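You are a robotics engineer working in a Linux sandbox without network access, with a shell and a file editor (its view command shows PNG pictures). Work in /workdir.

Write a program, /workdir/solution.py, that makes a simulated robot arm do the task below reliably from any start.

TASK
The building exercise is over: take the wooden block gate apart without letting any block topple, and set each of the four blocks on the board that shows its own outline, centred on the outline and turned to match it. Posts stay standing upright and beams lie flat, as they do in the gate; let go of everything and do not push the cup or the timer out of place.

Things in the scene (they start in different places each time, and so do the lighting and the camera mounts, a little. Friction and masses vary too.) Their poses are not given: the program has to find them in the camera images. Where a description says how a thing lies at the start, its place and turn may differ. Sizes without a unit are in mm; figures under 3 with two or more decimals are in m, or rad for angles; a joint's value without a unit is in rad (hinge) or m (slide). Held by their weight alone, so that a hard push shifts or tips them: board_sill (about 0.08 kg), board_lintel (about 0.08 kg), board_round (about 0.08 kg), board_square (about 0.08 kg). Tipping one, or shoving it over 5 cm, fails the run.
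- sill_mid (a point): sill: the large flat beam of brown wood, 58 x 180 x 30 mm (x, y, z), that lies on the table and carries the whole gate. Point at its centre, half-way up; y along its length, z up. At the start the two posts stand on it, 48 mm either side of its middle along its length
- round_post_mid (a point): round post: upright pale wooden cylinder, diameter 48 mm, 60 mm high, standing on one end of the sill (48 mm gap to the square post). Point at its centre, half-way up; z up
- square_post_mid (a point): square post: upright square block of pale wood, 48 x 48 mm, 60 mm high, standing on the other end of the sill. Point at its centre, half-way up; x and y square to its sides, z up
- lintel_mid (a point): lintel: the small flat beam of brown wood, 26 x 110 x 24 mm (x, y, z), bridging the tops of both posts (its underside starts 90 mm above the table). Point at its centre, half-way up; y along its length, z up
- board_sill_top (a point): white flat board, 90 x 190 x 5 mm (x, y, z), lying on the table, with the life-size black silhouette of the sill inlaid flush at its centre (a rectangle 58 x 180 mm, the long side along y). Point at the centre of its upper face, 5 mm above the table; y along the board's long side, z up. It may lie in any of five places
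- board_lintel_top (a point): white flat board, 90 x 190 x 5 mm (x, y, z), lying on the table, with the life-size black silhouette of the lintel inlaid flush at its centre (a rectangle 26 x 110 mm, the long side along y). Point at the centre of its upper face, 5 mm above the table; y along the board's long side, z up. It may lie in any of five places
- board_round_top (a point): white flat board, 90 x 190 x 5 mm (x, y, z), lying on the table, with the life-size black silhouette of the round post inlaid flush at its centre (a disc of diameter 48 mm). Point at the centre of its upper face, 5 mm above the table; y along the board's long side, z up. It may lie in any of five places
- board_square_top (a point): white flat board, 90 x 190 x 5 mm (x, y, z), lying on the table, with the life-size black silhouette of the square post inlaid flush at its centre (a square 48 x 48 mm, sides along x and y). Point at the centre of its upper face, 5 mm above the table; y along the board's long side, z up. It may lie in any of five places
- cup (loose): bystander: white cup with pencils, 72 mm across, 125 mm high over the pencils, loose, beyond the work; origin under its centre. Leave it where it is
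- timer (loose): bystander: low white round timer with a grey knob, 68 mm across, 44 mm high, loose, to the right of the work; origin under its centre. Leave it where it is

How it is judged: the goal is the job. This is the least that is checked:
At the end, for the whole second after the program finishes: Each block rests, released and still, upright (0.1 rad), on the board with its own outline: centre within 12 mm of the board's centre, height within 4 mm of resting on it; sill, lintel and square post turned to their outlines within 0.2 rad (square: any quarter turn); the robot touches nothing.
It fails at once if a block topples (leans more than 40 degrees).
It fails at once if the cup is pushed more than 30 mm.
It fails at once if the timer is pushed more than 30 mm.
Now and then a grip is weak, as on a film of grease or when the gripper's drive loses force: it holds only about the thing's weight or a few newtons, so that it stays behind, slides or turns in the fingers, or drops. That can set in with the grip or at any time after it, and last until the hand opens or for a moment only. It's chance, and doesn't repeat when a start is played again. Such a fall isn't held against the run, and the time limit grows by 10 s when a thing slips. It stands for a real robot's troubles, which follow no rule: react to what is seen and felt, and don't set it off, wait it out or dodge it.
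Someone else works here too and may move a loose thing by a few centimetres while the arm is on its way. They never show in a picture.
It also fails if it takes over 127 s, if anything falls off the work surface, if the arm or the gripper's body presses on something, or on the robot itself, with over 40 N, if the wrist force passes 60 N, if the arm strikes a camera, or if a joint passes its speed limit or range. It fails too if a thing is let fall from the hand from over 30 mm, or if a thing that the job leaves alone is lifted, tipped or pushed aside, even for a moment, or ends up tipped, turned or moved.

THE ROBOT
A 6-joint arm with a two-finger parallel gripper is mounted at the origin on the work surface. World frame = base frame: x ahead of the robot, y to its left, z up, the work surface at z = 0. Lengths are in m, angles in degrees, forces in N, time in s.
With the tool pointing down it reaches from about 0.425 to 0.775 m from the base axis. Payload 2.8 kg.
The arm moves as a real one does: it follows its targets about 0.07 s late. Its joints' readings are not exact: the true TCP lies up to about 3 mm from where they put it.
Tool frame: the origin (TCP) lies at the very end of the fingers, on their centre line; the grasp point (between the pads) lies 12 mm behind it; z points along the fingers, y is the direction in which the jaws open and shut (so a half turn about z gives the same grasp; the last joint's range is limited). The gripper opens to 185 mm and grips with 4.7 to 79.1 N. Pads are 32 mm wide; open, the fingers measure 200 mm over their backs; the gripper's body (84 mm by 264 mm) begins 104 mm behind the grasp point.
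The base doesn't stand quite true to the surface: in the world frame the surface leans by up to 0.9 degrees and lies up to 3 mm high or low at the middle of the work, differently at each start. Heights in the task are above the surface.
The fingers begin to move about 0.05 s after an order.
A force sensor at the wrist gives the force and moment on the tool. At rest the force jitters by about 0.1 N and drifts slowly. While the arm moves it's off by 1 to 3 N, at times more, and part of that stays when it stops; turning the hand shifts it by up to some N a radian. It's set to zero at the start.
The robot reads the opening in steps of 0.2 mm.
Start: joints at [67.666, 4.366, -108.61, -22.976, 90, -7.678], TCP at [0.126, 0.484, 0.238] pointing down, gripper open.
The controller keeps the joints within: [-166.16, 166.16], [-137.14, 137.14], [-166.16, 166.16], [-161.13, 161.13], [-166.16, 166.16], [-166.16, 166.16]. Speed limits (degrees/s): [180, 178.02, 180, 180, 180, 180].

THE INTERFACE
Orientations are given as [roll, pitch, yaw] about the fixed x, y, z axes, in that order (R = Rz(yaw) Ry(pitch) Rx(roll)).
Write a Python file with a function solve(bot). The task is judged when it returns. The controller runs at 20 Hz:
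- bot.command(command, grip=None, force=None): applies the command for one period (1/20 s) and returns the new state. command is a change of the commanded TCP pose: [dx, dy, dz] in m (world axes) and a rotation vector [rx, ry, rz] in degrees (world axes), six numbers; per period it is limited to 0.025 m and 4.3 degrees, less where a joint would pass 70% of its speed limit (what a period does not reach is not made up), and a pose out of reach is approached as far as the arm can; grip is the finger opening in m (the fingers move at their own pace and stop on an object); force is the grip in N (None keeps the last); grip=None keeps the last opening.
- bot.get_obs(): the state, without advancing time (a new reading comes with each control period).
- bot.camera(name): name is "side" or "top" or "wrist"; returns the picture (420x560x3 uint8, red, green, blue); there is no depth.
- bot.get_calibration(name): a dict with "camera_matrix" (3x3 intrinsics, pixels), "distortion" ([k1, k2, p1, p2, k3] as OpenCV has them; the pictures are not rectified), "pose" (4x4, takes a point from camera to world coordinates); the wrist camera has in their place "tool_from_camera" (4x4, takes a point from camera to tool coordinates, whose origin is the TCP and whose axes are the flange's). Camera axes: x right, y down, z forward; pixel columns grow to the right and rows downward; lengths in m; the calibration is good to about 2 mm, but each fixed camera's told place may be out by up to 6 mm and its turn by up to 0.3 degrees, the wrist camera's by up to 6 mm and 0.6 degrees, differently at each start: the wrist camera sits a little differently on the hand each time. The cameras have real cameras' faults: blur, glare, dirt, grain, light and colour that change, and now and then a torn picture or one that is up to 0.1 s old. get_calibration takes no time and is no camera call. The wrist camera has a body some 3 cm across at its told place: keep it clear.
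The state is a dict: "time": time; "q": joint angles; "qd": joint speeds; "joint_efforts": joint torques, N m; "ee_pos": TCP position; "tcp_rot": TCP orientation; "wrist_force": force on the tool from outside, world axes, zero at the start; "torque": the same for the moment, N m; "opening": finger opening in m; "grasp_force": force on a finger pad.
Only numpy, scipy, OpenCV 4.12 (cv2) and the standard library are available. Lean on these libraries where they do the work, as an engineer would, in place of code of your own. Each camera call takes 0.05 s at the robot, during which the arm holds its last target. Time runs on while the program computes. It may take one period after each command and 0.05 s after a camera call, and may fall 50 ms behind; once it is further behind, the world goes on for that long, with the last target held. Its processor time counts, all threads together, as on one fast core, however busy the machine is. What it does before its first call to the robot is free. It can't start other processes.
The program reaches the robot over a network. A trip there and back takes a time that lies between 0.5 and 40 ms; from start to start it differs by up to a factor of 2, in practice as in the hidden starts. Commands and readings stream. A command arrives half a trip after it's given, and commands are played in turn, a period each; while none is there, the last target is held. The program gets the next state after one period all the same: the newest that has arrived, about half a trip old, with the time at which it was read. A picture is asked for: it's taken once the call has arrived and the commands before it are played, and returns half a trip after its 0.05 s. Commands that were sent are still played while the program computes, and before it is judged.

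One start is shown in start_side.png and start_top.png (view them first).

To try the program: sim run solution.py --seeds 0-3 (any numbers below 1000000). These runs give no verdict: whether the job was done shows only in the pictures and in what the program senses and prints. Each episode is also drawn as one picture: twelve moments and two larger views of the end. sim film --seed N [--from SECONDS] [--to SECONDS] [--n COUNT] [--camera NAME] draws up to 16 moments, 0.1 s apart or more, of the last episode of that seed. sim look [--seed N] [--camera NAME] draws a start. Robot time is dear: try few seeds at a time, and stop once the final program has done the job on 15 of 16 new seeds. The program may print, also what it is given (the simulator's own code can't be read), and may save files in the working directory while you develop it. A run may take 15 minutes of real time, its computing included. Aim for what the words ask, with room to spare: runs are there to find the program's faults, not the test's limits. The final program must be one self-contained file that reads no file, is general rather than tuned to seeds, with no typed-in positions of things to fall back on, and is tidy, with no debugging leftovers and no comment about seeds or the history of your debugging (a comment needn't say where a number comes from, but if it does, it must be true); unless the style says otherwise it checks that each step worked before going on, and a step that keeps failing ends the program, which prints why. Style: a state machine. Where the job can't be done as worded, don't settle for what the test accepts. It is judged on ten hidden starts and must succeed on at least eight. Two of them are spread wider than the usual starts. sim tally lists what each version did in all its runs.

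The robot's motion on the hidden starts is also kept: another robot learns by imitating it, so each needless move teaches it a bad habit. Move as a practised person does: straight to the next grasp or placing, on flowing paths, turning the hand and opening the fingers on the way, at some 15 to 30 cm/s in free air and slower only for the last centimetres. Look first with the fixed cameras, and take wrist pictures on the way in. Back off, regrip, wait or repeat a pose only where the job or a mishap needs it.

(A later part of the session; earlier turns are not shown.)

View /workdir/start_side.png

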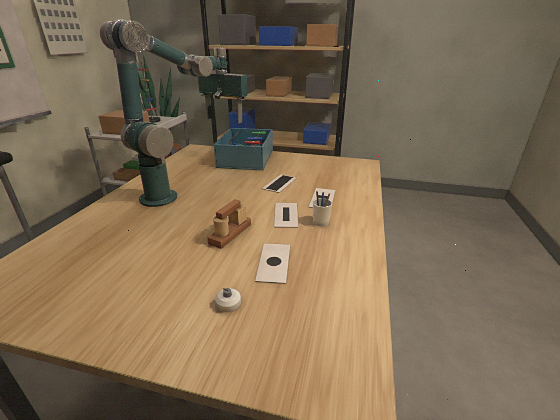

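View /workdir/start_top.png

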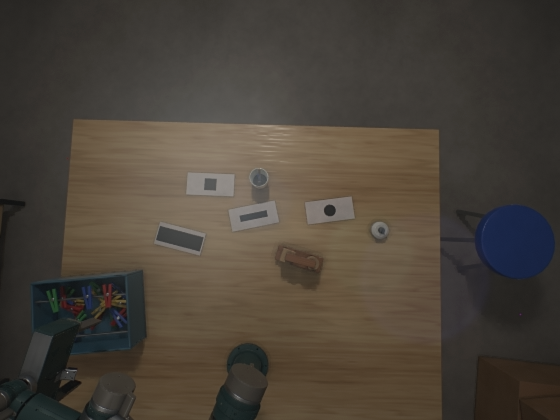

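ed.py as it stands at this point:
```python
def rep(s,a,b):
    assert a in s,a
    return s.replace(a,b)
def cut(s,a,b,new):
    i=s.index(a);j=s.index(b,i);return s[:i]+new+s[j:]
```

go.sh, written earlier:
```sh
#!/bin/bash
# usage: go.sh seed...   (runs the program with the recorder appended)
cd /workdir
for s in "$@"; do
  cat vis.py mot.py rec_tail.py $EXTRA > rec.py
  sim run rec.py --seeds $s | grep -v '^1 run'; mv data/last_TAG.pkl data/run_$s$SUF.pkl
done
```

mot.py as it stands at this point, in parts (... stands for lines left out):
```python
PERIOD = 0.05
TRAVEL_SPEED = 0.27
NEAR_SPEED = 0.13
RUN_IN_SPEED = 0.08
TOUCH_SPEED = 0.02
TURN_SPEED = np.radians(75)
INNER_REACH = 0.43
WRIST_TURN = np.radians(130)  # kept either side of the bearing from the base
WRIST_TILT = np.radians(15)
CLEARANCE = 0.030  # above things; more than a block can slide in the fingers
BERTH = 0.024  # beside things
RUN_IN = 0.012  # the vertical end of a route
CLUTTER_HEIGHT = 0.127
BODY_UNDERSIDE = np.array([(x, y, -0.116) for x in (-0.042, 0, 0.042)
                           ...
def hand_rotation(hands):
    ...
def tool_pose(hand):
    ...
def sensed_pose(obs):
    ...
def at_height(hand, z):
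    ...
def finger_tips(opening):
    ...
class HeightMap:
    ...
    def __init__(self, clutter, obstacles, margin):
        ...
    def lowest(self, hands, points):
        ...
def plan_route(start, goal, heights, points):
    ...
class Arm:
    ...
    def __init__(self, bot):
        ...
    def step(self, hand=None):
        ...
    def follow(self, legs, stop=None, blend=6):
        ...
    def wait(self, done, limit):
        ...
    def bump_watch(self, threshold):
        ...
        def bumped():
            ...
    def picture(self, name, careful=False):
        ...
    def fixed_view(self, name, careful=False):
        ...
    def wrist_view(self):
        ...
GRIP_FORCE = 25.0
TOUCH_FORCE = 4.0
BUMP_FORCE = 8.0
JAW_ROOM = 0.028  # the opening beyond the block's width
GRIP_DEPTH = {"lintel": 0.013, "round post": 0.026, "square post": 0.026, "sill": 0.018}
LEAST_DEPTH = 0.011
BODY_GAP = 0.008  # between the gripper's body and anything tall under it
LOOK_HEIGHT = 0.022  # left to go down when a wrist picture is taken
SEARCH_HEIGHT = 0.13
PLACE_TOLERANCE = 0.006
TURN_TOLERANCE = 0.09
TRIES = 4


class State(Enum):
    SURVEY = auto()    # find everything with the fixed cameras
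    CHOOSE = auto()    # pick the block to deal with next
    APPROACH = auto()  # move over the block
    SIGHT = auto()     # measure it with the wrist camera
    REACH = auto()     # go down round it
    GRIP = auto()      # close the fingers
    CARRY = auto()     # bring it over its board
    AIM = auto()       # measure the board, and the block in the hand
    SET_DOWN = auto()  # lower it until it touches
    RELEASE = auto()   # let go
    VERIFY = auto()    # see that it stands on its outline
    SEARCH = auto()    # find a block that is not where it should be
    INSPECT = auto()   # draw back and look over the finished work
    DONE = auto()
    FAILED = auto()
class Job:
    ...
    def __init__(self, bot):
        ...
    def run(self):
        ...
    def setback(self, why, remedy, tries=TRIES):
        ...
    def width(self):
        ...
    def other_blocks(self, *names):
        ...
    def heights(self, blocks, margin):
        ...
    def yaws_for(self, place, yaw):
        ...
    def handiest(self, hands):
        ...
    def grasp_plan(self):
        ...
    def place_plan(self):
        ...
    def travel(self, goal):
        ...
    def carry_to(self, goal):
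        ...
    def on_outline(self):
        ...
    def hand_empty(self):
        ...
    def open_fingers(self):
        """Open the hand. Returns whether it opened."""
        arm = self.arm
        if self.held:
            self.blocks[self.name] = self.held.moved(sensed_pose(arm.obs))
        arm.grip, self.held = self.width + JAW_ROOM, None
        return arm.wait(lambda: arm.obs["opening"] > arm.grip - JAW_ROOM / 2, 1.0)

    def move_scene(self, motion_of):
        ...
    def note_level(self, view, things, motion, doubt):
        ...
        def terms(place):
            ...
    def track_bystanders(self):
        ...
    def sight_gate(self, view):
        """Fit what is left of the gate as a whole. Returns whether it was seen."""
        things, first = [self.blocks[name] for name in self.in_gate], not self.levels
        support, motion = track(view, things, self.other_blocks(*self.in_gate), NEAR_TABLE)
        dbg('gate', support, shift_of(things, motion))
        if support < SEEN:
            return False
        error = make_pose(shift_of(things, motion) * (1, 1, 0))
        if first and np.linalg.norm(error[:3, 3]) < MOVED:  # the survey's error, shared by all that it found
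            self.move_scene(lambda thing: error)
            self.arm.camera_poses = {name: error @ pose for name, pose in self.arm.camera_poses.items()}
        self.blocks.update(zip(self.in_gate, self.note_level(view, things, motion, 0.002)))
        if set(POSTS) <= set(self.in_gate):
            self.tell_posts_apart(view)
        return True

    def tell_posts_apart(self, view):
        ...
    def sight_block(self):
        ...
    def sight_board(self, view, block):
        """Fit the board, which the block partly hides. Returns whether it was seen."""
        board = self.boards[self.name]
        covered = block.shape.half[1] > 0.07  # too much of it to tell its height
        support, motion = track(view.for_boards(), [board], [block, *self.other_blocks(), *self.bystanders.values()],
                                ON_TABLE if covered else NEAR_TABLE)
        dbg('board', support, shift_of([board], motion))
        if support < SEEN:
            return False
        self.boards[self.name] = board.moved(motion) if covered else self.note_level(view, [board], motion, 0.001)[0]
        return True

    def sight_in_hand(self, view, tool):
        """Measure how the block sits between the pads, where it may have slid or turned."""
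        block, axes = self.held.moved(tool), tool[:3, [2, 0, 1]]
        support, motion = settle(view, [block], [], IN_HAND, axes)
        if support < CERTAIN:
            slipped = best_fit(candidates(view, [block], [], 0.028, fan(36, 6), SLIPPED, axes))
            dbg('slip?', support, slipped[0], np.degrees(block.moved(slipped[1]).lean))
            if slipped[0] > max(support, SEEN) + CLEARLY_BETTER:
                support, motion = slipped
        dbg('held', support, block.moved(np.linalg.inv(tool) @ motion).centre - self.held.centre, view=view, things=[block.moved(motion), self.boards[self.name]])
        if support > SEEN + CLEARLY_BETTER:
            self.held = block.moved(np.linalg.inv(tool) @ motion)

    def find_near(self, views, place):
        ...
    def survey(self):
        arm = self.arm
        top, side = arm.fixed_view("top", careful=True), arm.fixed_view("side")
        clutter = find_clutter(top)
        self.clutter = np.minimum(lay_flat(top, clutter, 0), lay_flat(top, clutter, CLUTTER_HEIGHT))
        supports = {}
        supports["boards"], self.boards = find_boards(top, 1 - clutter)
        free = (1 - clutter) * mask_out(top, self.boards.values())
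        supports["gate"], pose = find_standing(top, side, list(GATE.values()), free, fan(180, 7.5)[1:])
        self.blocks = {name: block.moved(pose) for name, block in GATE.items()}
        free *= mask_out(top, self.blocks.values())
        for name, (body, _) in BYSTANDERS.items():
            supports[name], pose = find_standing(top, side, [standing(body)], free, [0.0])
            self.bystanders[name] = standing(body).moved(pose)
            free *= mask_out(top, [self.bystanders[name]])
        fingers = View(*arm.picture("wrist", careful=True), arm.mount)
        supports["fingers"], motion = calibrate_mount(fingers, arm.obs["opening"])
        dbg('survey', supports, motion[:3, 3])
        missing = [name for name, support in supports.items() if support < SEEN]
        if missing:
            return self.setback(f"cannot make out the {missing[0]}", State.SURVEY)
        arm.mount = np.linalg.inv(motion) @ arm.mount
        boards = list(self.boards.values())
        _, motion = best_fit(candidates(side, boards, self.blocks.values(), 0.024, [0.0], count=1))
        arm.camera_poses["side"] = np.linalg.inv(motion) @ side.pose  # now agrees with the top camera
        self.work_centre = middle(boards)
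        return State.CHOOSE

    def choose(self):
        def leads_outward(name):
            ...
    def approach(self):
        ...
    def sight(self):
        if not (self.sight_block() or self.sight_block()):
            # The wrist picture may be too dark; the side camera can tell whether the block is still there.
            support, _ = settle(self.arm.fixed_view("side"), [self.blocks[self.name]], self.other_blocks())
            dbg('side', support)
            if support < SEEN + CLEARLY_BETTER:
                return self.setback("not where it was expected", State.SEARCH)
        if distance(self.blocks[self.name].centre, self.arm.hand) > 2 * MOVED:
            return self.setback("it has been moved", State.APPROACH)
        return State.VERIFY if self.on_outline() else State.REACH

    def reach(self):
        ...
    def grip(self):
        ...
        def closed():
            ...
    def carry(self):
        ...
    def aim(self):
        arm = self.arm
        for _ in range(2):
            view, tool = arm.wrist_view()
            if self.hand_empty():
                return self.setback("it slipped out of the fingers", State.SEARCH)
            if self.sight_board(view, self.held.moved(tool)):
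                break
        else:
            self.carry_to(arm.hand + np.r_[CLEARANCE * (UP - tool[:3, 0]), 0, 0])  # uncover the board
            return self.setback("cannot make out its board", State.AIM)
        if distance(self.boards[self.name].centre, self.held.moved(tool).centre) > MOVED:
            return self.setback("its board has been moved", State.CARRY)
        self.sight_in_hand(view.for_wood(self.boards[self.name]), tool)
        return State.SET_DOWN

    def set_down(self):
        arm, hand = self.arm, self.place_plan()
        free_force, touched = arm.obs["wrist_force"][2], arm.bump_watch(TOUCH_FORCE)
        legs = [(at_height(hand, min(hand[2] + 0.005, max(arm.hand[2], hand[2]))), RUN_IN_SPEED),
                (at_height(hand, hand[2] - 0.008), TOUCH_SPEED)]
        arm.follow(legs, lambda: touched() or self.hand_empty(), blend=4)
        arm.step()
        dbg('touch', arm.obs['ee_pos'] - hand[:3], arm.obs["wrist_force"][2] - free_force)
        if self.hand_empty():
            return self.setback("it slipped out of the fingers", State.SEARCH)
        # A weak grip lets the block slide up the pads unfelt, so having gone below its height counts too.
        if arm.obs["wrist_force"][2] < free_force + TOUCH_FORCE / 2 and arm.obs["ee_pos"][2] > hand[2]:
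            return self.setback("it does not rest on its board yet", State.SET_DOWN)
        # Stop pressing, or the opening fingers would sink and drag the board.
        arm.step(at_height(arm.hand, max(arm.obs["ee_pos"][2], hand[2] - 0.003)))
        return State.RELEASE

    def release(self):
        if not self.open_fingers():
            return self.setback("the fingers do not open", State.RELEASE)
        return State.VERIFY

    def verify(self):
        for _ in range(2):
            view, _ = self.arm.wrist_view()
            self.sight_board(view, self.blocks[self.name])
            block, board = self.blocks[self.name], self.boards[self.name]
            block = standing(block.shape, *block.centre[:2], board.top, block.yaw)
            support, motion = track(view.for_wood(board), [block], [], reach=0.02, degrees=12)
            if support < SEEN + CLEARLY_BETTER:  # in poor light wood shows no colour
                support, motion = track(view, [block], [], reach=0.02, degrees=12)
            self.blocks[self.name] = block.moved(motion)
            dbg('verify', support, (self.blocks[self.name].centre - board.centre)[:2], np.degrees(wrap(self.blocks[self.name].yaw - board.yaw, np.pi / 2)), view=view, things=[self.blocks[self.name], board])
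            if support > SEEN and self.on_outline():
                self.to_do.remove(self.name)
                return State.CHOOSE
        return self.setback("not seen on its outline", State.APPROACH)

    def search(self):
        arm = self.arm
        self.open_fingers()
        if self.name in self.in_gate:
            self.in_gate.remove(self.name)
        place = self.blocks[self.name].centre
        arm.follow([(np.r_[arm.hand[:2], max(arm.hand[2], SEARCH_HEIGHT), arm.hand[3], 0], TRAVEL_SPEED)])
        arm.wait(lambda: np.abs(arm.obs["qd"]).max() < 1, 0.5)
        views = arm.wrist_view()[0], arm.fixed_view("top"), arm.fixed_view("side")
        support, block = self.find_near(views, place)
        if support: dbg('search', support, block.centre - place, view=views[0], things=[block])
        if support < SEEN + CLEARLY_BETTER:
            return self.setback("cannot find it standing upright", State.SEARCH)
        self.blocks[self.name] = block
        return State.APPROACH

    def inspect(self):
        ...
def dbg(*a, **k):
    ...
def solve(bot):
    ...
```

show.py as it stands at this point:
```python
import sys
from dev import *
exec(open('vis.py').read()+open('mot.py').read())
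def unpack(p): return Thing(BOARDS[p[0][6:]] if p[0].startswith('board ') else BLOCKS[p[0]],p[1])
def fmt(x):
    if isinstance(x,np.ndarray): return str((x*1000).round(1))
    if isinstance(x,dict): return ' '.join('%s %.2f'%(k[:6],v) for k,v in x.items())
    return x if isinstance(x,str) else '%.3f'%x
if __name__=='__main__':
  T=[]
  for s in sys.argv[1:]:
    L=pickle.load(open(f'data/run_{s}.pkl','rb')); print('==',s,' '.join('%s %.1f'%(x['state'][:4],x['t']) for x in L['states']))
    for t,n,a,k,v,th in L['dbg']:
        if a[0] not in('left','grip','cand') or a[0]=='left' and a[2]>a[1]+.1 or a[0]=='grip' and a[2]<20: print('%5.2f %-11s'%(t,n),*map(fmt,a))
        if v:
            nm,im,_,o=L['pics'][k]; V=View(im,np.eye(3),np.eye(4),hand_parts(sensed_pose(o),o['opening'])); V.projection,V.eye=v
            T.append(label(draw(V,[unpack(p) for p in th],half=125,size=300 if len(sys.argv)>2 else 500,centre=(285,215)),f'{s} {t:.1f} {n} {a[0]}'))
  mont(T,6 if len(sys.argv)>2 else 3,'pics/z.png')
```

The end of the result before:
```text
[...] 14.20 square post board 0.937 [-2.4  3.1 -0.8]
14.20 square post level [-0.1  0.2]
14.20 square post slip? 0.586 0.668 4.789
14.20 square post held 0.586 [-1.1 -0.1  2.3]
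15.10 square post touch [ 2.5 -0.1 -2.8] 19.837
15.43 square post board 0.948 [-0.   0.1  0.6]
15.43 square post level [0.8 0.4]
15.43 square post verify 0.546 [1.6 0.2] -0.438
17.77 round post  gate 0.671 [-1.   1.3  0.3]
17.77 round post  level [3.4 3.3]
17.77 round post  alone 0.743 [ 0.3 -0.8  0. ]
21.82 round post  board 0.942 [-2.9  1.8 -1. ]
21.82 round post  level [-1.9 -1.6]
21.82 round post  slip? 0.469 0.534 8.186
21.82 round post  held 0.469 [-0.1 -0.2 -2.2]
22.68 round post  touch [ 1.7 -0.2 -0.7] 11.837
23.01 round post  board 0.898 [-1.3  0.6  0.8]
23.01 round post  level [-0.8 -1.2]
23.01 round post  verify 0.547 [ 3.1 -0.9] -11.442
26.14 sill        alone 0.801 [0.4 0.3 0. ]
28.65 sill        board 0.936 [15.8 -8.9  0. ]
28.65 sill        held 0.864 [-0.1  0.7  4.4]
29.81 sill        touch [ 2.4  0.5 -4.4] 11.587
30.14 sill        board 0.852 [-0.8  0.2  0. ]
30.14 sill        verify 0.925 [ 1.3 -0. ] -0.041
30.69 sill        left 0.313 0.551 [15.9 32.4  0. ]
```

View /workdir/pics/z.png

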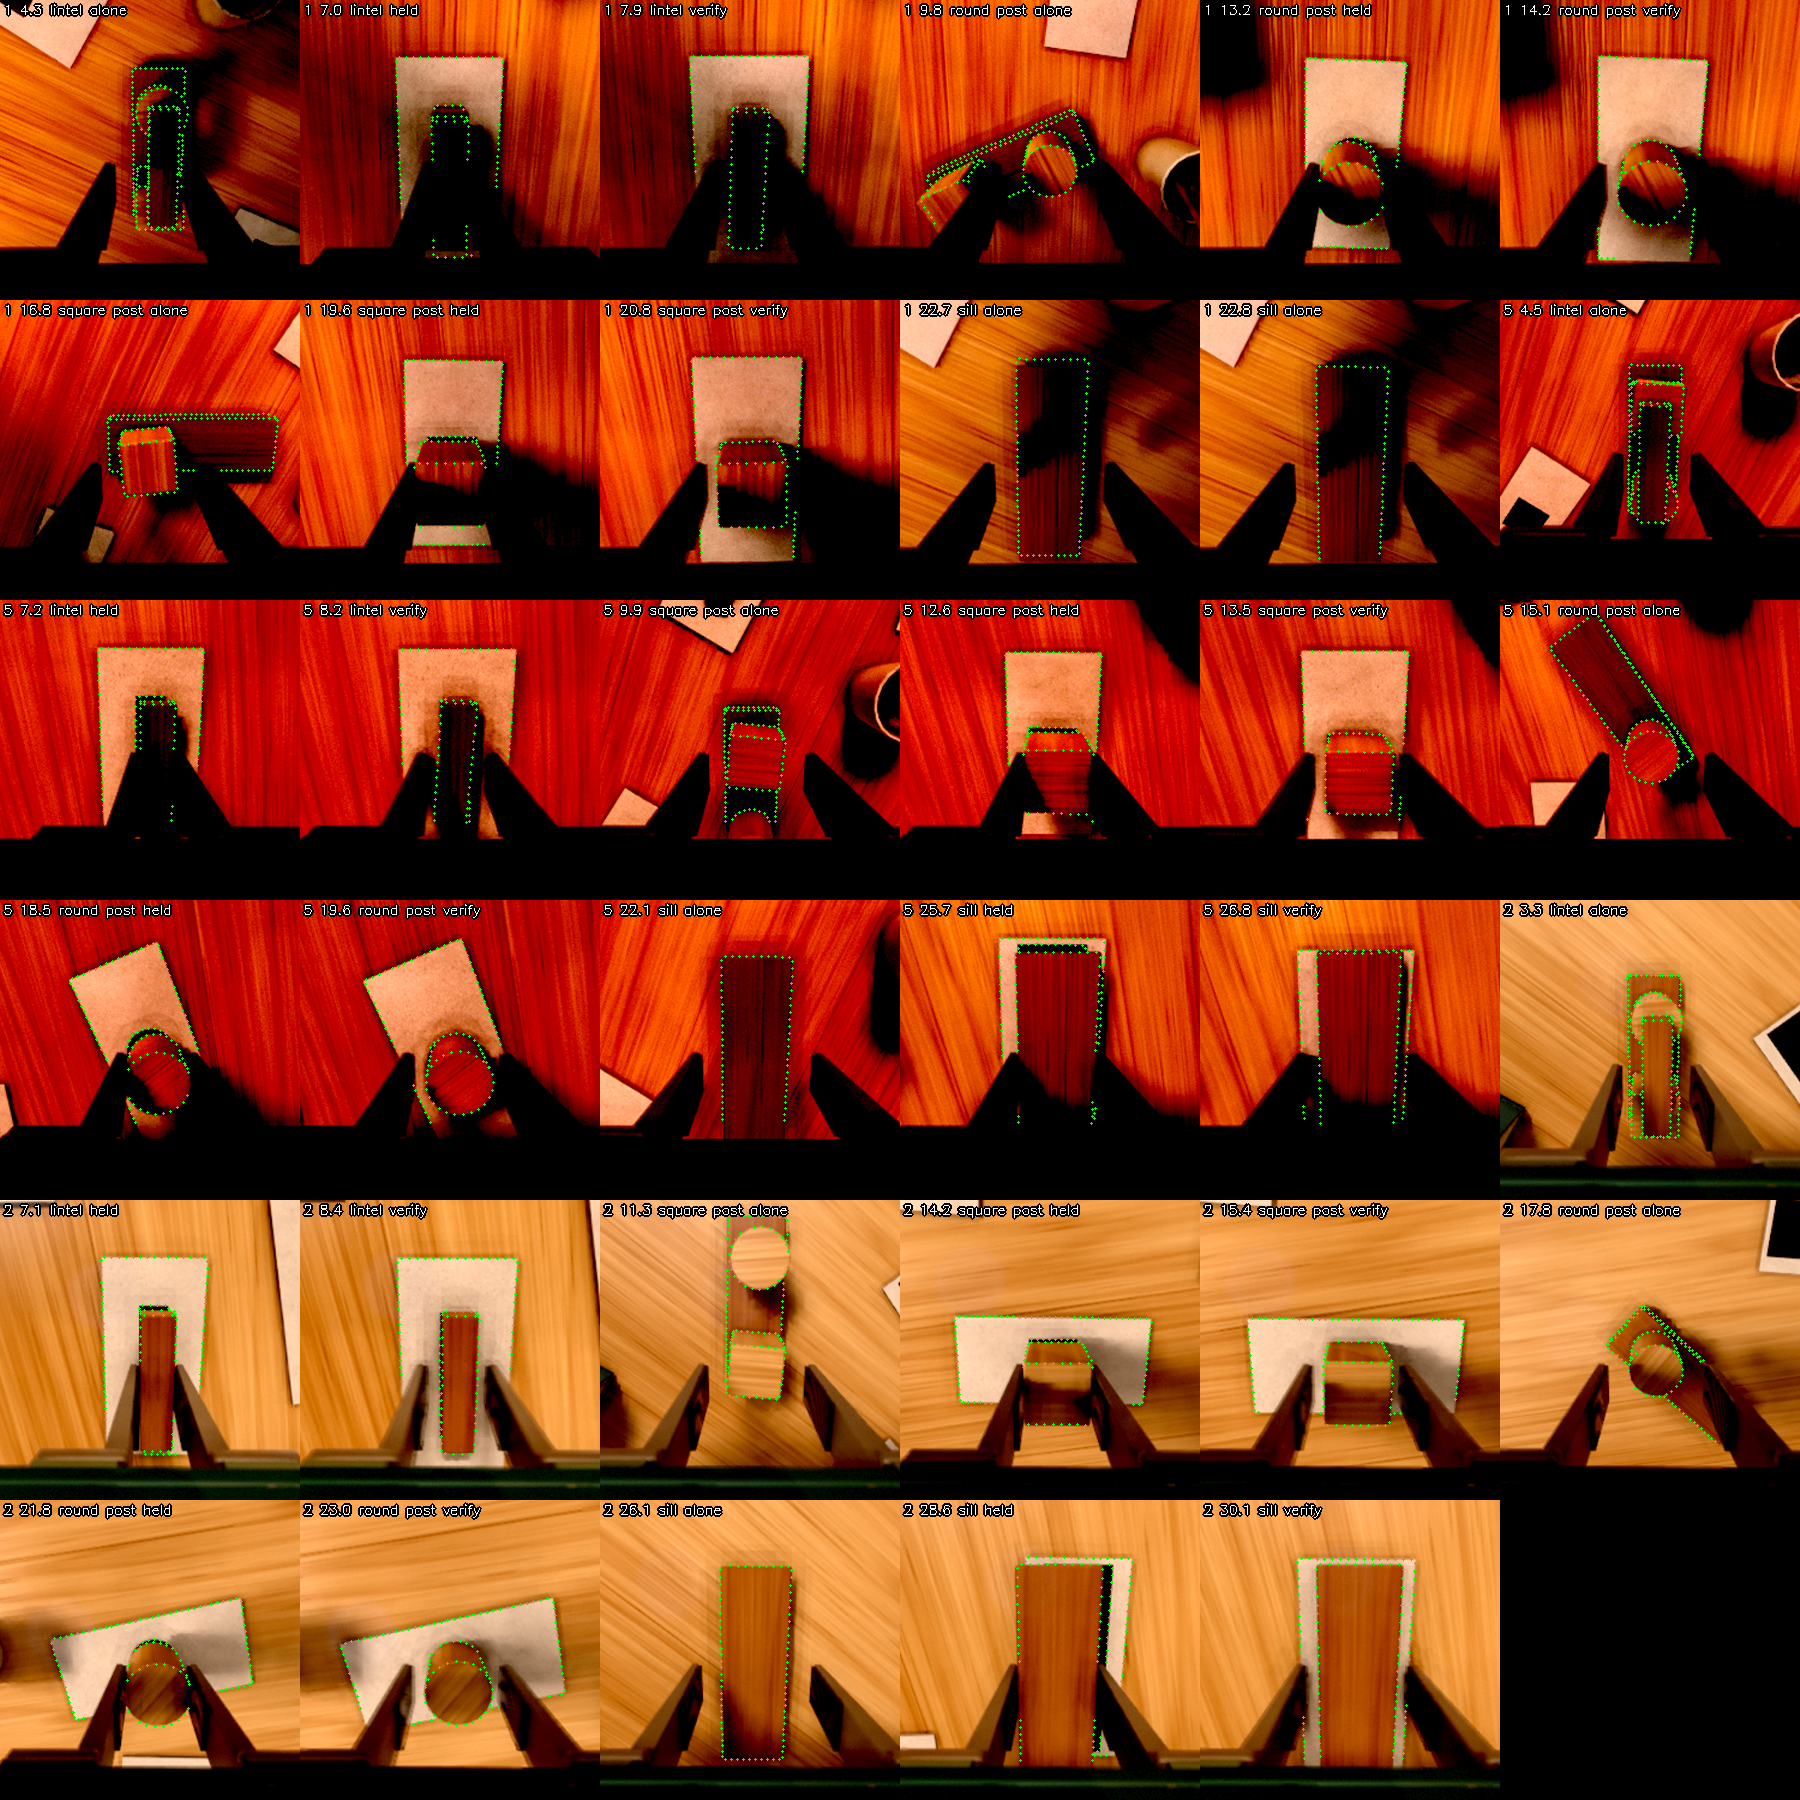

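```bash
cd /workdir; cp data/run_1.pkl data/run_1b.pkl; cat > t5.py <<'E'
from show import *
def scene(L,st,k=0):
    nm,im,_,o=L['pics'][st['pic']+k];tool=sensed_pose(o);V=View(im,L['wrist_cal']['camera_matrix'],tool@st['mount'],hand_parts(tool,o['opening']));n=st['name']
    bl={k:Thing(BLOCKS[k],P) for k,P in st['blocks'].items()};bd=Thing(BOARDS[n],st['boards'][n])
    if st['held'] is not None: bl[n]=Thing(BLOCKS[n],tool@st['held'])
    return V,tool,n,bl,bd
if __name__=='__main__':
 T=[]
 for seed in sys.argv[1:]:
  L=pickle.load(open(f'data/run_{seed}.pkl','rb'));S=L['states']
  P=np.array([p[:3,3] for p in S[-1]['boards'].values()]);pl=np.linalg.lstsq(np.c_[P[:,:2],np.ones(4)],P[:,2]-.0025,rcond=None)[0]
  for st in S:
    if st['state']=='sight' and st['name'] in st['in_gate']:
        V,tool,n,bl,bd=scene(L,st);g=st['in_gate'];th=[bl[k] for k in g];q,m=track(V,th,[],NEAR_TABLE);th=move_all(th,m);z0=pl@np.r_[th[-1].centre[:2],1]
        r=[]
        for t in th:
            q,m=settle(V,[t],[u for u in th if u is not t],NEAR_TABLE);r.append('%.2f %5.1f |'%(q,(th[-1].bottom+shift_of([t],m)[2]-z0)*1e3))
        print(seed,'group %5.1f :'%((th[-1].bottom-z0)*1e3),*r[::-1])
    if st['state']=='aim' and (st['name']=='sill' or seed=='1b'):
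        V,tool,n,bl,bd=scene(L,st);R,G,B=cv2.split(V.image);r=[]
        for tone in((B,B),(G+B,G+B),(B+.3*G,B+.3*G),None):
            q,m=track(View(V.image,V.matrix,V.pose,V.blockers,tone),[bd],list(bl.values()));r.append('%.2f %s'%(q,fmt(shift_of([bd],m)[:2])))
        print('   ',n,*r)
        if n=='sill':T.append(draw(V,[bd],list(bl.values()),half=115,size=400,centre=(285,210)))
 mont(T[:4],4,'pics/z.png')
E
export OPENBLAS_NUM_THREADS=1; python3 t5.py 1b 5 2 0a
```

View /workdir/pics/z.png

```text
1b group   0.9 : 0.60   8.6 | 0.43   7.2 | 0.62  -2.9 | 0.55   3.3 |
    lintel 0.65 [ 0.4 -0.5] 0.83 [ 0.3 -0.5] 0.80 [ 0.3 -0.5] 0.85 [ 0.1 -0.5]
1b group  -6.1 : 0.47  -9.7 | 0.73  -6.6 | 0.73  -2.6 |
    round post 0.59 [2.7 0.6] 0.57 [2.6 0.8] 0.58 [2.6 0.7] 0.61 [2.7 0.7]
1b group   1.0 : 0.57   1.2 | 0.68  -4.2 |
    square post 0.85 [2.8 0.2] 0.84 [2.8 0.3] 0.85 [2.8 0.2] 0.86 [2.9 0.2]
1b group  -3.6 : 0.49  -3.5 |
    sill 0.25 [-0.8  3.5] 0.43 [-1.   3.1] 0.42 [-0.9  3.1] 0.64 [-1.7 -1.9]
    sill 0.59 [-2.  2.] 0.68 [-1.5  1.8] 0.66 [-1.6  1.9] 0.72 [-1.1  1.6]
    sill 0.23 [ 1.5 -0.3] 0.55 [ 1.4 -0.6] 0.56 [ 1.5 -0.6] 0.63 [ 1.7 -1.3]
    sill 0.48 [-0.2  0.7] 0.69 [0.3 0.3] 0.66 [0.2 0.5] 0.80 [ 0.5 -5. ]
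    sill 0.22 [1.8 1.5] 0.34 [ 1.6 -1.2] 0.34 [ 1.7 -1.2] 0.62 [ 1.8 -3. ]
    sill 0.32 [-0.5  0.3] 0.56 [-0.1 -0.2] 0.53 [-0.1 -0.1] 0.69 [ 0.8 -0.6]
    sill 0.22 [ 1.4 -0.2] 0.57 [ 1.2 -0.5] 0.57 [ 1.3 -0.5] 0.66 [ 1.4 -1.4]
5 group   1.2 : 0.71   5.7 | 0.75   0.8 | 0.65  -5.7 | 0.63  -2.4 |
5 group   7.8 : 0.80   6.0 | 0.75  -1.3 | 0.60  11.9 |
5 group  -2.9 : 0.51   8.4 | 0.75  -2.3 |
5 group   4.9 : 0.61   4.7 |
    sill 0.67 [-3.  2.] 0.73 [-3.   2.1] 0.70 [-3.   2.1] 0.78 [-3.1  2.1]
2 group  -0.5 : 0.86   2.6 | 0.57  -3.5 | 0.61  -2.3 | 0.61  -0.9 |
2 group   1.2 : 0.84  -0.3 | 0.86  -3.6 | 0.80  -2.7 |
2 group   0.3 : 0.70  -3.7 | 0.74  -2.4 |
2 group  -0.8 : 0.83  -0.8 |
    sill 0.94 [15.8 -8.9] 0.93 [15.7 -8.9] 0.94 [15.7 -8.9] 0.93 [15.7 -8.9]
0a group  -3.6 : 0.80  -9.5 | 0.66  -1.7 | 0.66  -0.0 | 0.63  -7.3 |
0a group  -1.5 : 0.57  -0.8 | 0.83  -4.2 | 0.70  -5.5 |
0a group  -3.9 : 0.68  -3.7 | 0.74  -4.8 |
0a group  -4.2 : 0.79  -4.2 |
    sill 0.92 [2.  2.3] 0.91 [1.9 2.4] 0.92 [1.9 2.3] 0.91 [2.  2.4]
    sill 0.78 [1.7 2.3] 0.77 [1.7 2.3] 0.78 [1.7 2.3] 0.77 [1.7 2.3]
    sill 0.86 [-0.   0.4] 0.81 [0.1 0.5] 0.84 [0.  0.5] 0.84 [-0.   0.5]
```

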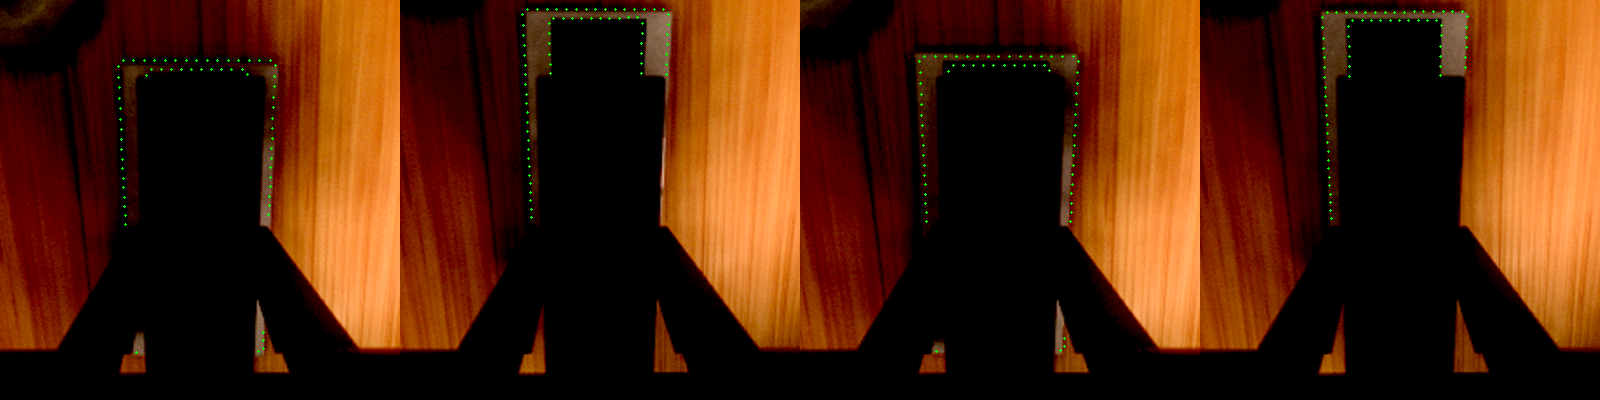

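```bash
cd /workdir; python3 - <<'E'
from ed import *
s=open('vis.py').read()
s=cut(s,'        """This view in blue alone','    def for_wood','''        """This view in a bluish tone, in which wood is dark and a board is bright."""
        bluish = cv2.transform(self.image, np.array([[0.0, 0.4, 1.0]]))
        return View(self.image, self.matrix, self.pose, self.blockers, (bluish, bluish))

''')
s=cut(s,'def has_left(','# The grid of maps','''def has_left(views, block, board):
    """Whether one of the views clearly shows the block off its outline, and none shows it on it."""
    on, off = SEEN, 0.0
    for view in views:
        support, motion = track(view, [board], [block], degrees=8)
        if support > SEEN + CLEARLY_BETTER:
            placed = [block.moved(motion)]
            on = max(on, settle(view, placed, [])[0])
            support, motion = track(view, placed, [])
            if np.linalg.norm(shift_of(placed, motion)) > MOVED / 2:
                off = max(off, support)
    dbg('left', on, off)
    return off > max(on, SEEN + CLEARLY_BETTER) + CLEARLY_BETTER


'''.replace("and none shows it on it","better than any shows it on it").replace("Whether one of the views clearly shows","Whether a view shows").replace("outline, better","outline clearly better"))
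open('vis.py','w').write(s)
s=open('mot.py').read()
s=rep(s,"things, motion, 0.002)","things, motion, 0.002 if first else 0.005)")
s=cut(s,"        support, motion = track(view.for_boards()","    def sight_in_hand","""        others = [block, *self.other_blocks(), *self.bystanders.values()]
        for toned in (view.for_boards(), view):
            support, motion = track(toned, [board], others, ON_TABLE if covered else NEAR_TABLE)
            dbg('board', support, shift_of([board], motion))
            if support > SEEN + CLEARLY_BETTER:
                fitted = [board.moved(motion)] if covered else self.note_level(view, [board], motion, 0.001)
                self.boards[self.name] = fitted[0]
                return True
        return False

    def side_shows(self, thing):
        \"\"\"Whether the side camera shows the thing where it is thought to be: for unclear wrist pictures.\"\"\"
        support, _ = settle(self.arm.fixed_view("side"), [thing], [*self.other_blocks(), *self.bystanders.values()])
        dbg('side', support)
        return support > SEEN + CLEARLY_BETTER

""")
s=cut(s,"        if not (self.sight_block() or self.sight_block()):","        if distance(self.blocks","""        if not (self.sight_block() or self.sight_block() or self.side_shows(self.blocks[self.name])):
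            return self.setback("not where it was expected", State.SEARCH)
""")
s=rep(s,"        arm = self.arm\n        for _ in range(2):\n            view, tool","        arm, expected = self.arm, self.boards[self.name]\n        for _ in range(2):\n            view, tool")
s=rep(s,"self.held.moved(tool).centre) > MOVED","expected.centre) > MOVED")
s=cut(s,"        legs = [(at_height(hand, min(hand[2] + 0.005","        arm.follow(legs, lambda","""        legs = [(at_height(hand, np.clip(arm.hand[2], hand[2], hand[2] + TOUCH_RANGE)), RUN_IN_SPEED),
                (at_height(hand, hand[2] - 1.5 * TOUCH_RANGE), TOUCH_SPEED)]
        if distance(hand, arm.hand) > 0.7 * LOOK_HEIGHT:
            legs.insert(0, (at_height(hand, hand[2] + 0.7 * LOOK_HEIGHT), NEAR_SPEED))
""")
s=rep(s,"SEARCH_HEIGHT = 0.13\n","TOUCH_RANGE = 0.006  # left to go down when the hand slows to feel for the board\nSEARCH_HEIGHT = 0.13\n")
s=cut(s,"    def verify(","    def search(",'''    def verify(self):
        for _ in range(2):
            if (self.sight_on_board() or self.side_shows(self.blocks[self.name])) and self.on_outline():
                self.to_do.remove(self.name)
                return State.CHOOSE
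        return self.setback("not seen on its outline", State.APPROACH)

''')
s=rep(s,"    def side_shows(",'''    def sight_on_board(self):
        """Fit the board and the block on it in one wrist picture. Returns whether the block was seen."""
        view, _ = self.arm.wrist_view()
        self.sight_board(view, self.blocks[self.name])
        block, board = self.blocks[self.name], self.boards[self.name]
        block = self.blocks[self.name] = standing(block.shape, *block.centre[:2], board.top, block.yaw)
        for toned in (view.for_wood(board), view):
            support, motion = track(toned, [block], [], reach=0.02, degrees=12)
            dbg('verify', support, (block.moved(motion).centre - board.centre)[:2], np.degrees(wrap(block.moved(motion).yaw - board.yaw, np.pi / 2)) * (not block.shape.is_round), view=view, things=[block.moved(motion), board])
            if support > SEEN + CLEARLY_BETTER / 2:
                self.blocks[self.name] = block.moved(motion)
                return True
        return False

    def side_shows(''')
open('mot.py','w').write(s)
E
cat > summ.py <<'E'
from show import *
T=[]
for s in sys.argv[1:]:
    L=pickle.load(open(f'data/run_{s}.pkl','rb'));D=L['dbg']
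    g=lambda k,f:' '.join(f(d[2]) for d in D if d[2][0]==k)
    print(s,'surv',g('survey',lambda a:'%.2f'%min(a[1].values())),'| gate',g('gate',lambda a:'%.2f'%a[1]),'| posts',g('posts',lambda a:'%.2f'%a[1]),'| alone',g('alone',lambda a:'%.2f'%a[1]),'| board',g('board',lambda a:'%.2f'%a[1]),'| side',g('side',lambda a:'%.2f'%a[1]),'| by',g('by',lambda a:a[1]+fmt(a[3])))
    print('    held',g('held',lambda a:'%.2f(%.0f,%.0f)'%(a[1],a[2][0]*1e3,a[2][2]*1e3)),'| touch',g('touch',lambda a:'%.1f/%.0fN'%(a[1][2]*1e3,a[2])),'| verify',g('verify',lambda a:'%.2f:%.1fmm,%.0f'%(a[1],np.hypot(*a[2])*1e3,a[3])),'| left',g('left',lambda a:'%.2f/%.2f'%a[1:]))
    last={d[1]:d for d in D if d[2][0]=='verify'}
    for t,n,a,k,v,th in last.values():
        nm,im,_,o=L['pics'][k]; V=View(im,np.eye(3),np.eye(4),hand_parts(sensed_pose(o),o['opening'])); V.projection,V.eye=v
        T.append(label(draw(V,[unpack(th[1])],[unpack(th[0])],half=105,size=220,centre=(288,212)),f'{s} {n}'))
mont(T,8,'pics/z.png')
E
sed -i "s/| sed /| grep -v -e drawn -e printed: | sed /" go.sh
./go.sh 1 3 4 6 7 8; python3 summ.py 1 3 4 6 7 8
```

View /workdir/pics/z.png

```text
seed 1: stopped at 31.47 s: the program stopped with an error, or used up its computing time (31.47 s, 1.31 s of it while the program computed)
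  peaks : {'wrist_N': 48.87, 'joint_speed': 0.51}
    Traceback (most recent call last):
      File "/workdir/rec.py", line 1242, in solve
        try: J.run()
             ~~~~~^^
      File "/workdir/rec.py", line 809, in run
        state = getattr(self, state.name.lower())()
      File "/workdir/rec.py", line 1237, in g
        return f()
      File "/workdir/rec.py", line 1199, in inspect
        if any(has_left(view, self.blocks[name], self.boards[name]) for view in views)]
           ~~~^^^^^^^^^^^^^^^^^^^^^^^^^^^^^^^^^^^^^^^^^^^^^^^^^^^^^^^^^^^^^^^^^^^^^^^^
      File "/workdir/rec.py", line 1199, in <genexpr>
        if any(has_left(view, self.blocks[name], self.boards[name]) for view in views)]
               ~~~~~~~~^^^^^^^^^^^^^^^^^^^^^^^^^^^^^^^^^^^^^^^^^^^^
      File "/workdir/rec.py", line 473, in has_left
        for view in views:
                    ^^^^^
    TypeError: 'View' object is not iterable
    At 27.3 s, sill: not seen on its outline.
seed 3: stopped at 34.23 s: the program stopped with an error, or used up its computing time (34.23 s, 1.33 s of it while the program computed)
  peaks : {'wrist_N': 22.6, 'joint_speed': 0.4}; upsets: ['board_sill was moved 25 mm at 2.8 s']
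    Traceback (most recent call last):
      File "/workdir/rec.py", line 1242, in solve
        try: J.run()
             ~~~~~^^
      File "/workdir/rec.py", line 809, in run
        state = getattr(self, state.name.lower())()
      File "/workdir/rec.py", line 1237, in g
        return f()
      File "/workdir/rec.py", line 1199, in inspect
        if any(has_left(view, self.blocks[name], self.boards[name]) for view in views)]
           ~~~^^^^^^^^^^^^^^^^^^^^^^^^^^^^^^^^^^^^^^^^^^^^^^^^^^^^^^^^^^^^^^^^^^^^^^^^
      File "/workdir/rec.py", line 1199, in <genexpr>
        if any(has_left(view, self.blocks[name], self.boards[name]) for view in views)]
               ~~~~~~~~^^^^^^^^^^^^^^^^^^^^^^^^^^^^^^^^^^^^^^^^^^^^
      File "/workdir/rec.py", line 473, in has_left
        for view in views:
                    ^^^^^
    TypeError: 'View' object is not iterable
    At 31.5 s, sill: cannot make out its board.
    At 31.6 s, sill: its board has been moved.
seed 4: stopped at 30.56 s: the program stopped with an error, or used up its computing time (30.56 s, 0.62 s of it while the program computed)
  peaks : {'wrist_N': 17.53, 'joint_speed': 0.49}
    Traceback (most recent call last):
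      File "/workdir/rec.py", line 1242, in solve
        try: J.run()
             ~~~~~^^
      File "/workdir/rec.py", line 809, in run
        state = getattr(self, state.name.lower())()
      File "/workdir/rec.py", line 1237, in g
        return f()
      File "/workdir/rec.py", line 1199, in inspect
        if any(has_left(view, self.blocks[name], self.boards[name]) for view in views)]
           ~~~^^^^^^^^^^^^^^^^^^^^^^^^^^^^^^^^^^^^^^^^^^^^^^^^^^^^^^^^^^^^^^^^^^^^^^^^
      File "/workdir/rec.py", line 1199, in <genexpr>
        if any(has_left(view, self.blocks[name], self.boards[name]) for view in views)]
               ~~~~~~~~^^^^^^^^^^^^^^^^^^^^^^^^^^^^^^^^^^^^^^^^^^^^
      File "/workdir/rec.py", line 473, in has_left
        for view in views:
                    ^^^^^
    TypeError: 'View' object is not iterable
seed 6: stopped at 30.52 s: the program stopped with an error, or used up its computing time (30.52 s, 1.11 s of it while the program computed)
  peaks : {'wrist_N': 25.66, 'joint_speed': 0.35}
    Traceback (most recent call last):
      File "/workdir/rec.py", line 1242, in solve
        try: J.run()
             ~~~~~^^
      File "/workdir/rec.py", line 809, in run
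        state = getattr(self, state.name.lower())()
      File "/workdir/rec.py", line 1237, in g
        return f()
      File "/workdir/rec.py", line 1199, in inspect
        if any(has_left(view, self.blocks[name], self.boards[name]) for view in views)]
           ~~~^^^^^^^^^^^^^^^^^^^^^^^^^^^^^^^^^^^^^^^^^^^^^^^^^^^^^^^^^^^^^^^^^^^^^^^^
      File "/workdir/rec.py", line 1199, in <genexpr>
        if any(has_left(view, self.blocks[name], self.boards[name]) for view in views)]
               ~~~~~~~~^^^^^^^^^^^^^^^^^^^^^^^^^^^^^^^^^^^^^^^^^^^^
      File "/workdir/rec.py", line 473, in has_left
        for view in views:
                    ^^^^^
    TypeError: 'View' object is not iterable
seed 7: stopped at 30.08 s: the program stopped with an error, or used up its computing time (30.08 s, 1.04 s of it while the program computed)
  peaks : {'wrist_N': 17.15, 'joint_speed': 0.3}
    Traceback (most recent call last):
      File "/workdir/rec.py", line 1242, in solve
        try: J.run()
             ~~~~~^^
      File "/workdir/rec.py", line 809, in run
        state = getattr(self, state.name.lower())()
      File "/workdir/rec.py", line 1237, in g
        return f()
      File "/workdir/rec.py", line 1199, in inspect
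        if any(has_left(view, self.blocks[name], self.boards[name]) for view in views)]
           ~~~^^^^^^^^^^^^^^^^^^^^^^^^^^^^^^^^^^^^^^^^^^^^^^^^^^^^^^^^^^^^^^^^^^^^^^^^
      File "/workdir/rec.py", line 1199, in <genexpr>
        if any(has_left(view, self.blocks[name], self.boards[name]) for view in views)]
               ~~~~~~~~^^^^^^^^^^^^^^^^^^^^^^^^^^^^^^^^^^^^^^^^^^^^
      File "/workdir/rec.py", line 473, in has_left
        for view in views:
                    ^^^^^
    TypeError: 'View' object is not iterable
seed 8: stopped at 28.66 s: the program stopped with an error, or used up its computing time (28.66 s, 0.9 s of it while the program computed)
  peaks : {'wrist_N': 21.65, 'joint_speed': 0.4}; upsets: ['board_sill was moved 16 mm at 3.8 s']
    Traceback (most recent call last):
      File "/workdir/rec.py", line 1242, in solve
        try: J.run()
             ~~~~~^^
      File "/workdir/rec.py", line 809, in run
        state = getattr(self, state.name.lower())()
      File "/workdir/rec.py", line 1237, in g
        return f()
      File "/workdir/rec.py", line 1199, in inspect
        if any(has_left(view, self.blocks[name], self.boards[name]) for view in views)]
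           ~~~^^^^^^^^^^^^^^^^^^^^^^^^^^^^^^^^^^^^^^^^^^^^^^^^^^^^^^^^^^^^^^^^^^^^^^^^
      File "/workdir/rec.py", line 1199, in <genexpr>
        if any(has_left(view, self.blocks[name], self.boards[name]) for view in views)]
               ~~~~~~~~^^^^^^^^^^^^^^^^^^^^^^^^^^^^^^^^^^^^^^^^^^^^
      File "/workdir/rec.py", line 473, in has_left
        for view in views:
                    ^^^^^
    TypeError: 'View' object is not iterable
1 surv 0.54 | gate 0.54 0.60 0.49 | posts 0.15 0.47 | alone 0.57 0.67 0.72 0.50 0.59 | board 0.81 0.91 0.85 0.85 0.85 0.84 0.44 0.52 0.39 0.49 0.44 0.46 0.57 0.79 | side 0.63 0.64 | by 
    held 0.28(1,-8) 0.67(0,-1) 0.79(1,-4) 0.07(0,-1) 0.55(4,-33) | touch 4.2/10N 0.2/14N -2.7/17N 2.5/8N 27.6/53N | verify 0.30:6.7mm,1 0.42:1.9mm,-1 0.43:2.6mm,0 0.70:2.7mm,0 0.43:2.0mm,-3 0.62:2.4mm,1 0.40:12.8mm,-2 0.46:6.3mm,-2 0.36:8.6mm,-5 0.39:6.0mm,-1 0.45:4.4mm,-1 | left 
3 surv 0.51 | gate 0.54 0.53 0.70 | posts 0.23 0.48 | alone 0.60 0.48 0.61 0.73 | board 0.89 0.85 0.73 0.61 0.65 0.69 0.11 0.14 0.27 0.13 0.47 0.74 0.61 0.46 0.77 | side  | by 
    held 0.54(-1,2) 0.70(-2,4) 0.73(-2,2) 0.73(-1,3) | touch 1.0/13N -3.0/12N -2.1/14N -3.6/23N | verify 0.72:3.4mm,0 0.60:3.2mm,-0 0.66:1.8mm,1 0.71:2.1mm,0 | left 
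4 surv 0.57 | gate 0.58 0.58 0.67 | posts 0.27 0.62 | alone 0.63 0.64 0.60 0.82 | board 0.94 0.87 0.95 0.94 0.95 0.92 0.94 0.77 | side  | by 
    held 0.64(2,-4) 0.86(-1,2) 0.85(-1,1) 0.91(-0,-1) | touch 2.7/17N -5.2/11N -3.5/17N -0.2/19N | verify 0.59:2.0mm,0 0.69:3.0mm,0 0.73:1.7mm,-0 0.90:2.6mm,-0 | left 
6 surv 0.66 | gate 0.64 0.66 0.64 | posts 0.25 0.57 | alone 0.71 0.56 0.57 0.66 | board 0.94 0.92 0.94 0.93 0.94 0.92 0.91 0.77 | side  | by 
    held 0.66(-2,3) 0.79(-1,3) 0.77(-2,5) 0.86(1,3) | touch -3.1/12N -2.5/15N -3.3/22N -2.0/20N | verify 0.65:3.7mm,0 0.66:2.0mm,-0 0.72:2.6mm,-0 0.82:1.8mm,0 | left 
7 surv 0.54 | gate 0.55 0.62 0.66 | posts 0.35 0.61 | alone 0.54 0.63 0.66 0.57 | board 0.87 0.70 0.96 0.93 0.96 0.92 0.77 0.76 | side  | by 
    held 0.73(-3,1) 0.82(-1,3) 0.80(-1,1) 0.79(4,6) | touch -1.1/13N -3.5/17N -2.4/13N -5.3/7N | verify 0.57:3.1mm,0 0.75:3.0mm,-0 0.84:2.9mm,0 0.63:1.1mm,-1 | left 
8 surv 0.62 | gate 0.58 0.64 0.70 | posts 0.05 0.32 | alone 0.57 0.52 0.62 0.66 | board 0.93 0.94 0.90 0.91 0.86 0.93 0.82 0.71 | side  | by 
    held 0.84(-7,11) 0.91(-0,2) 0.85(-1,3) 0.68(1,6) | touch -8.3/-0N -2.9/16N -3.0/19N -6.0/25N | verify 0.50:5.6mm,-0 0.77:2.0mm,-0 0.85:1.9mm,1 0.67:1.8mm,0 | left
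```

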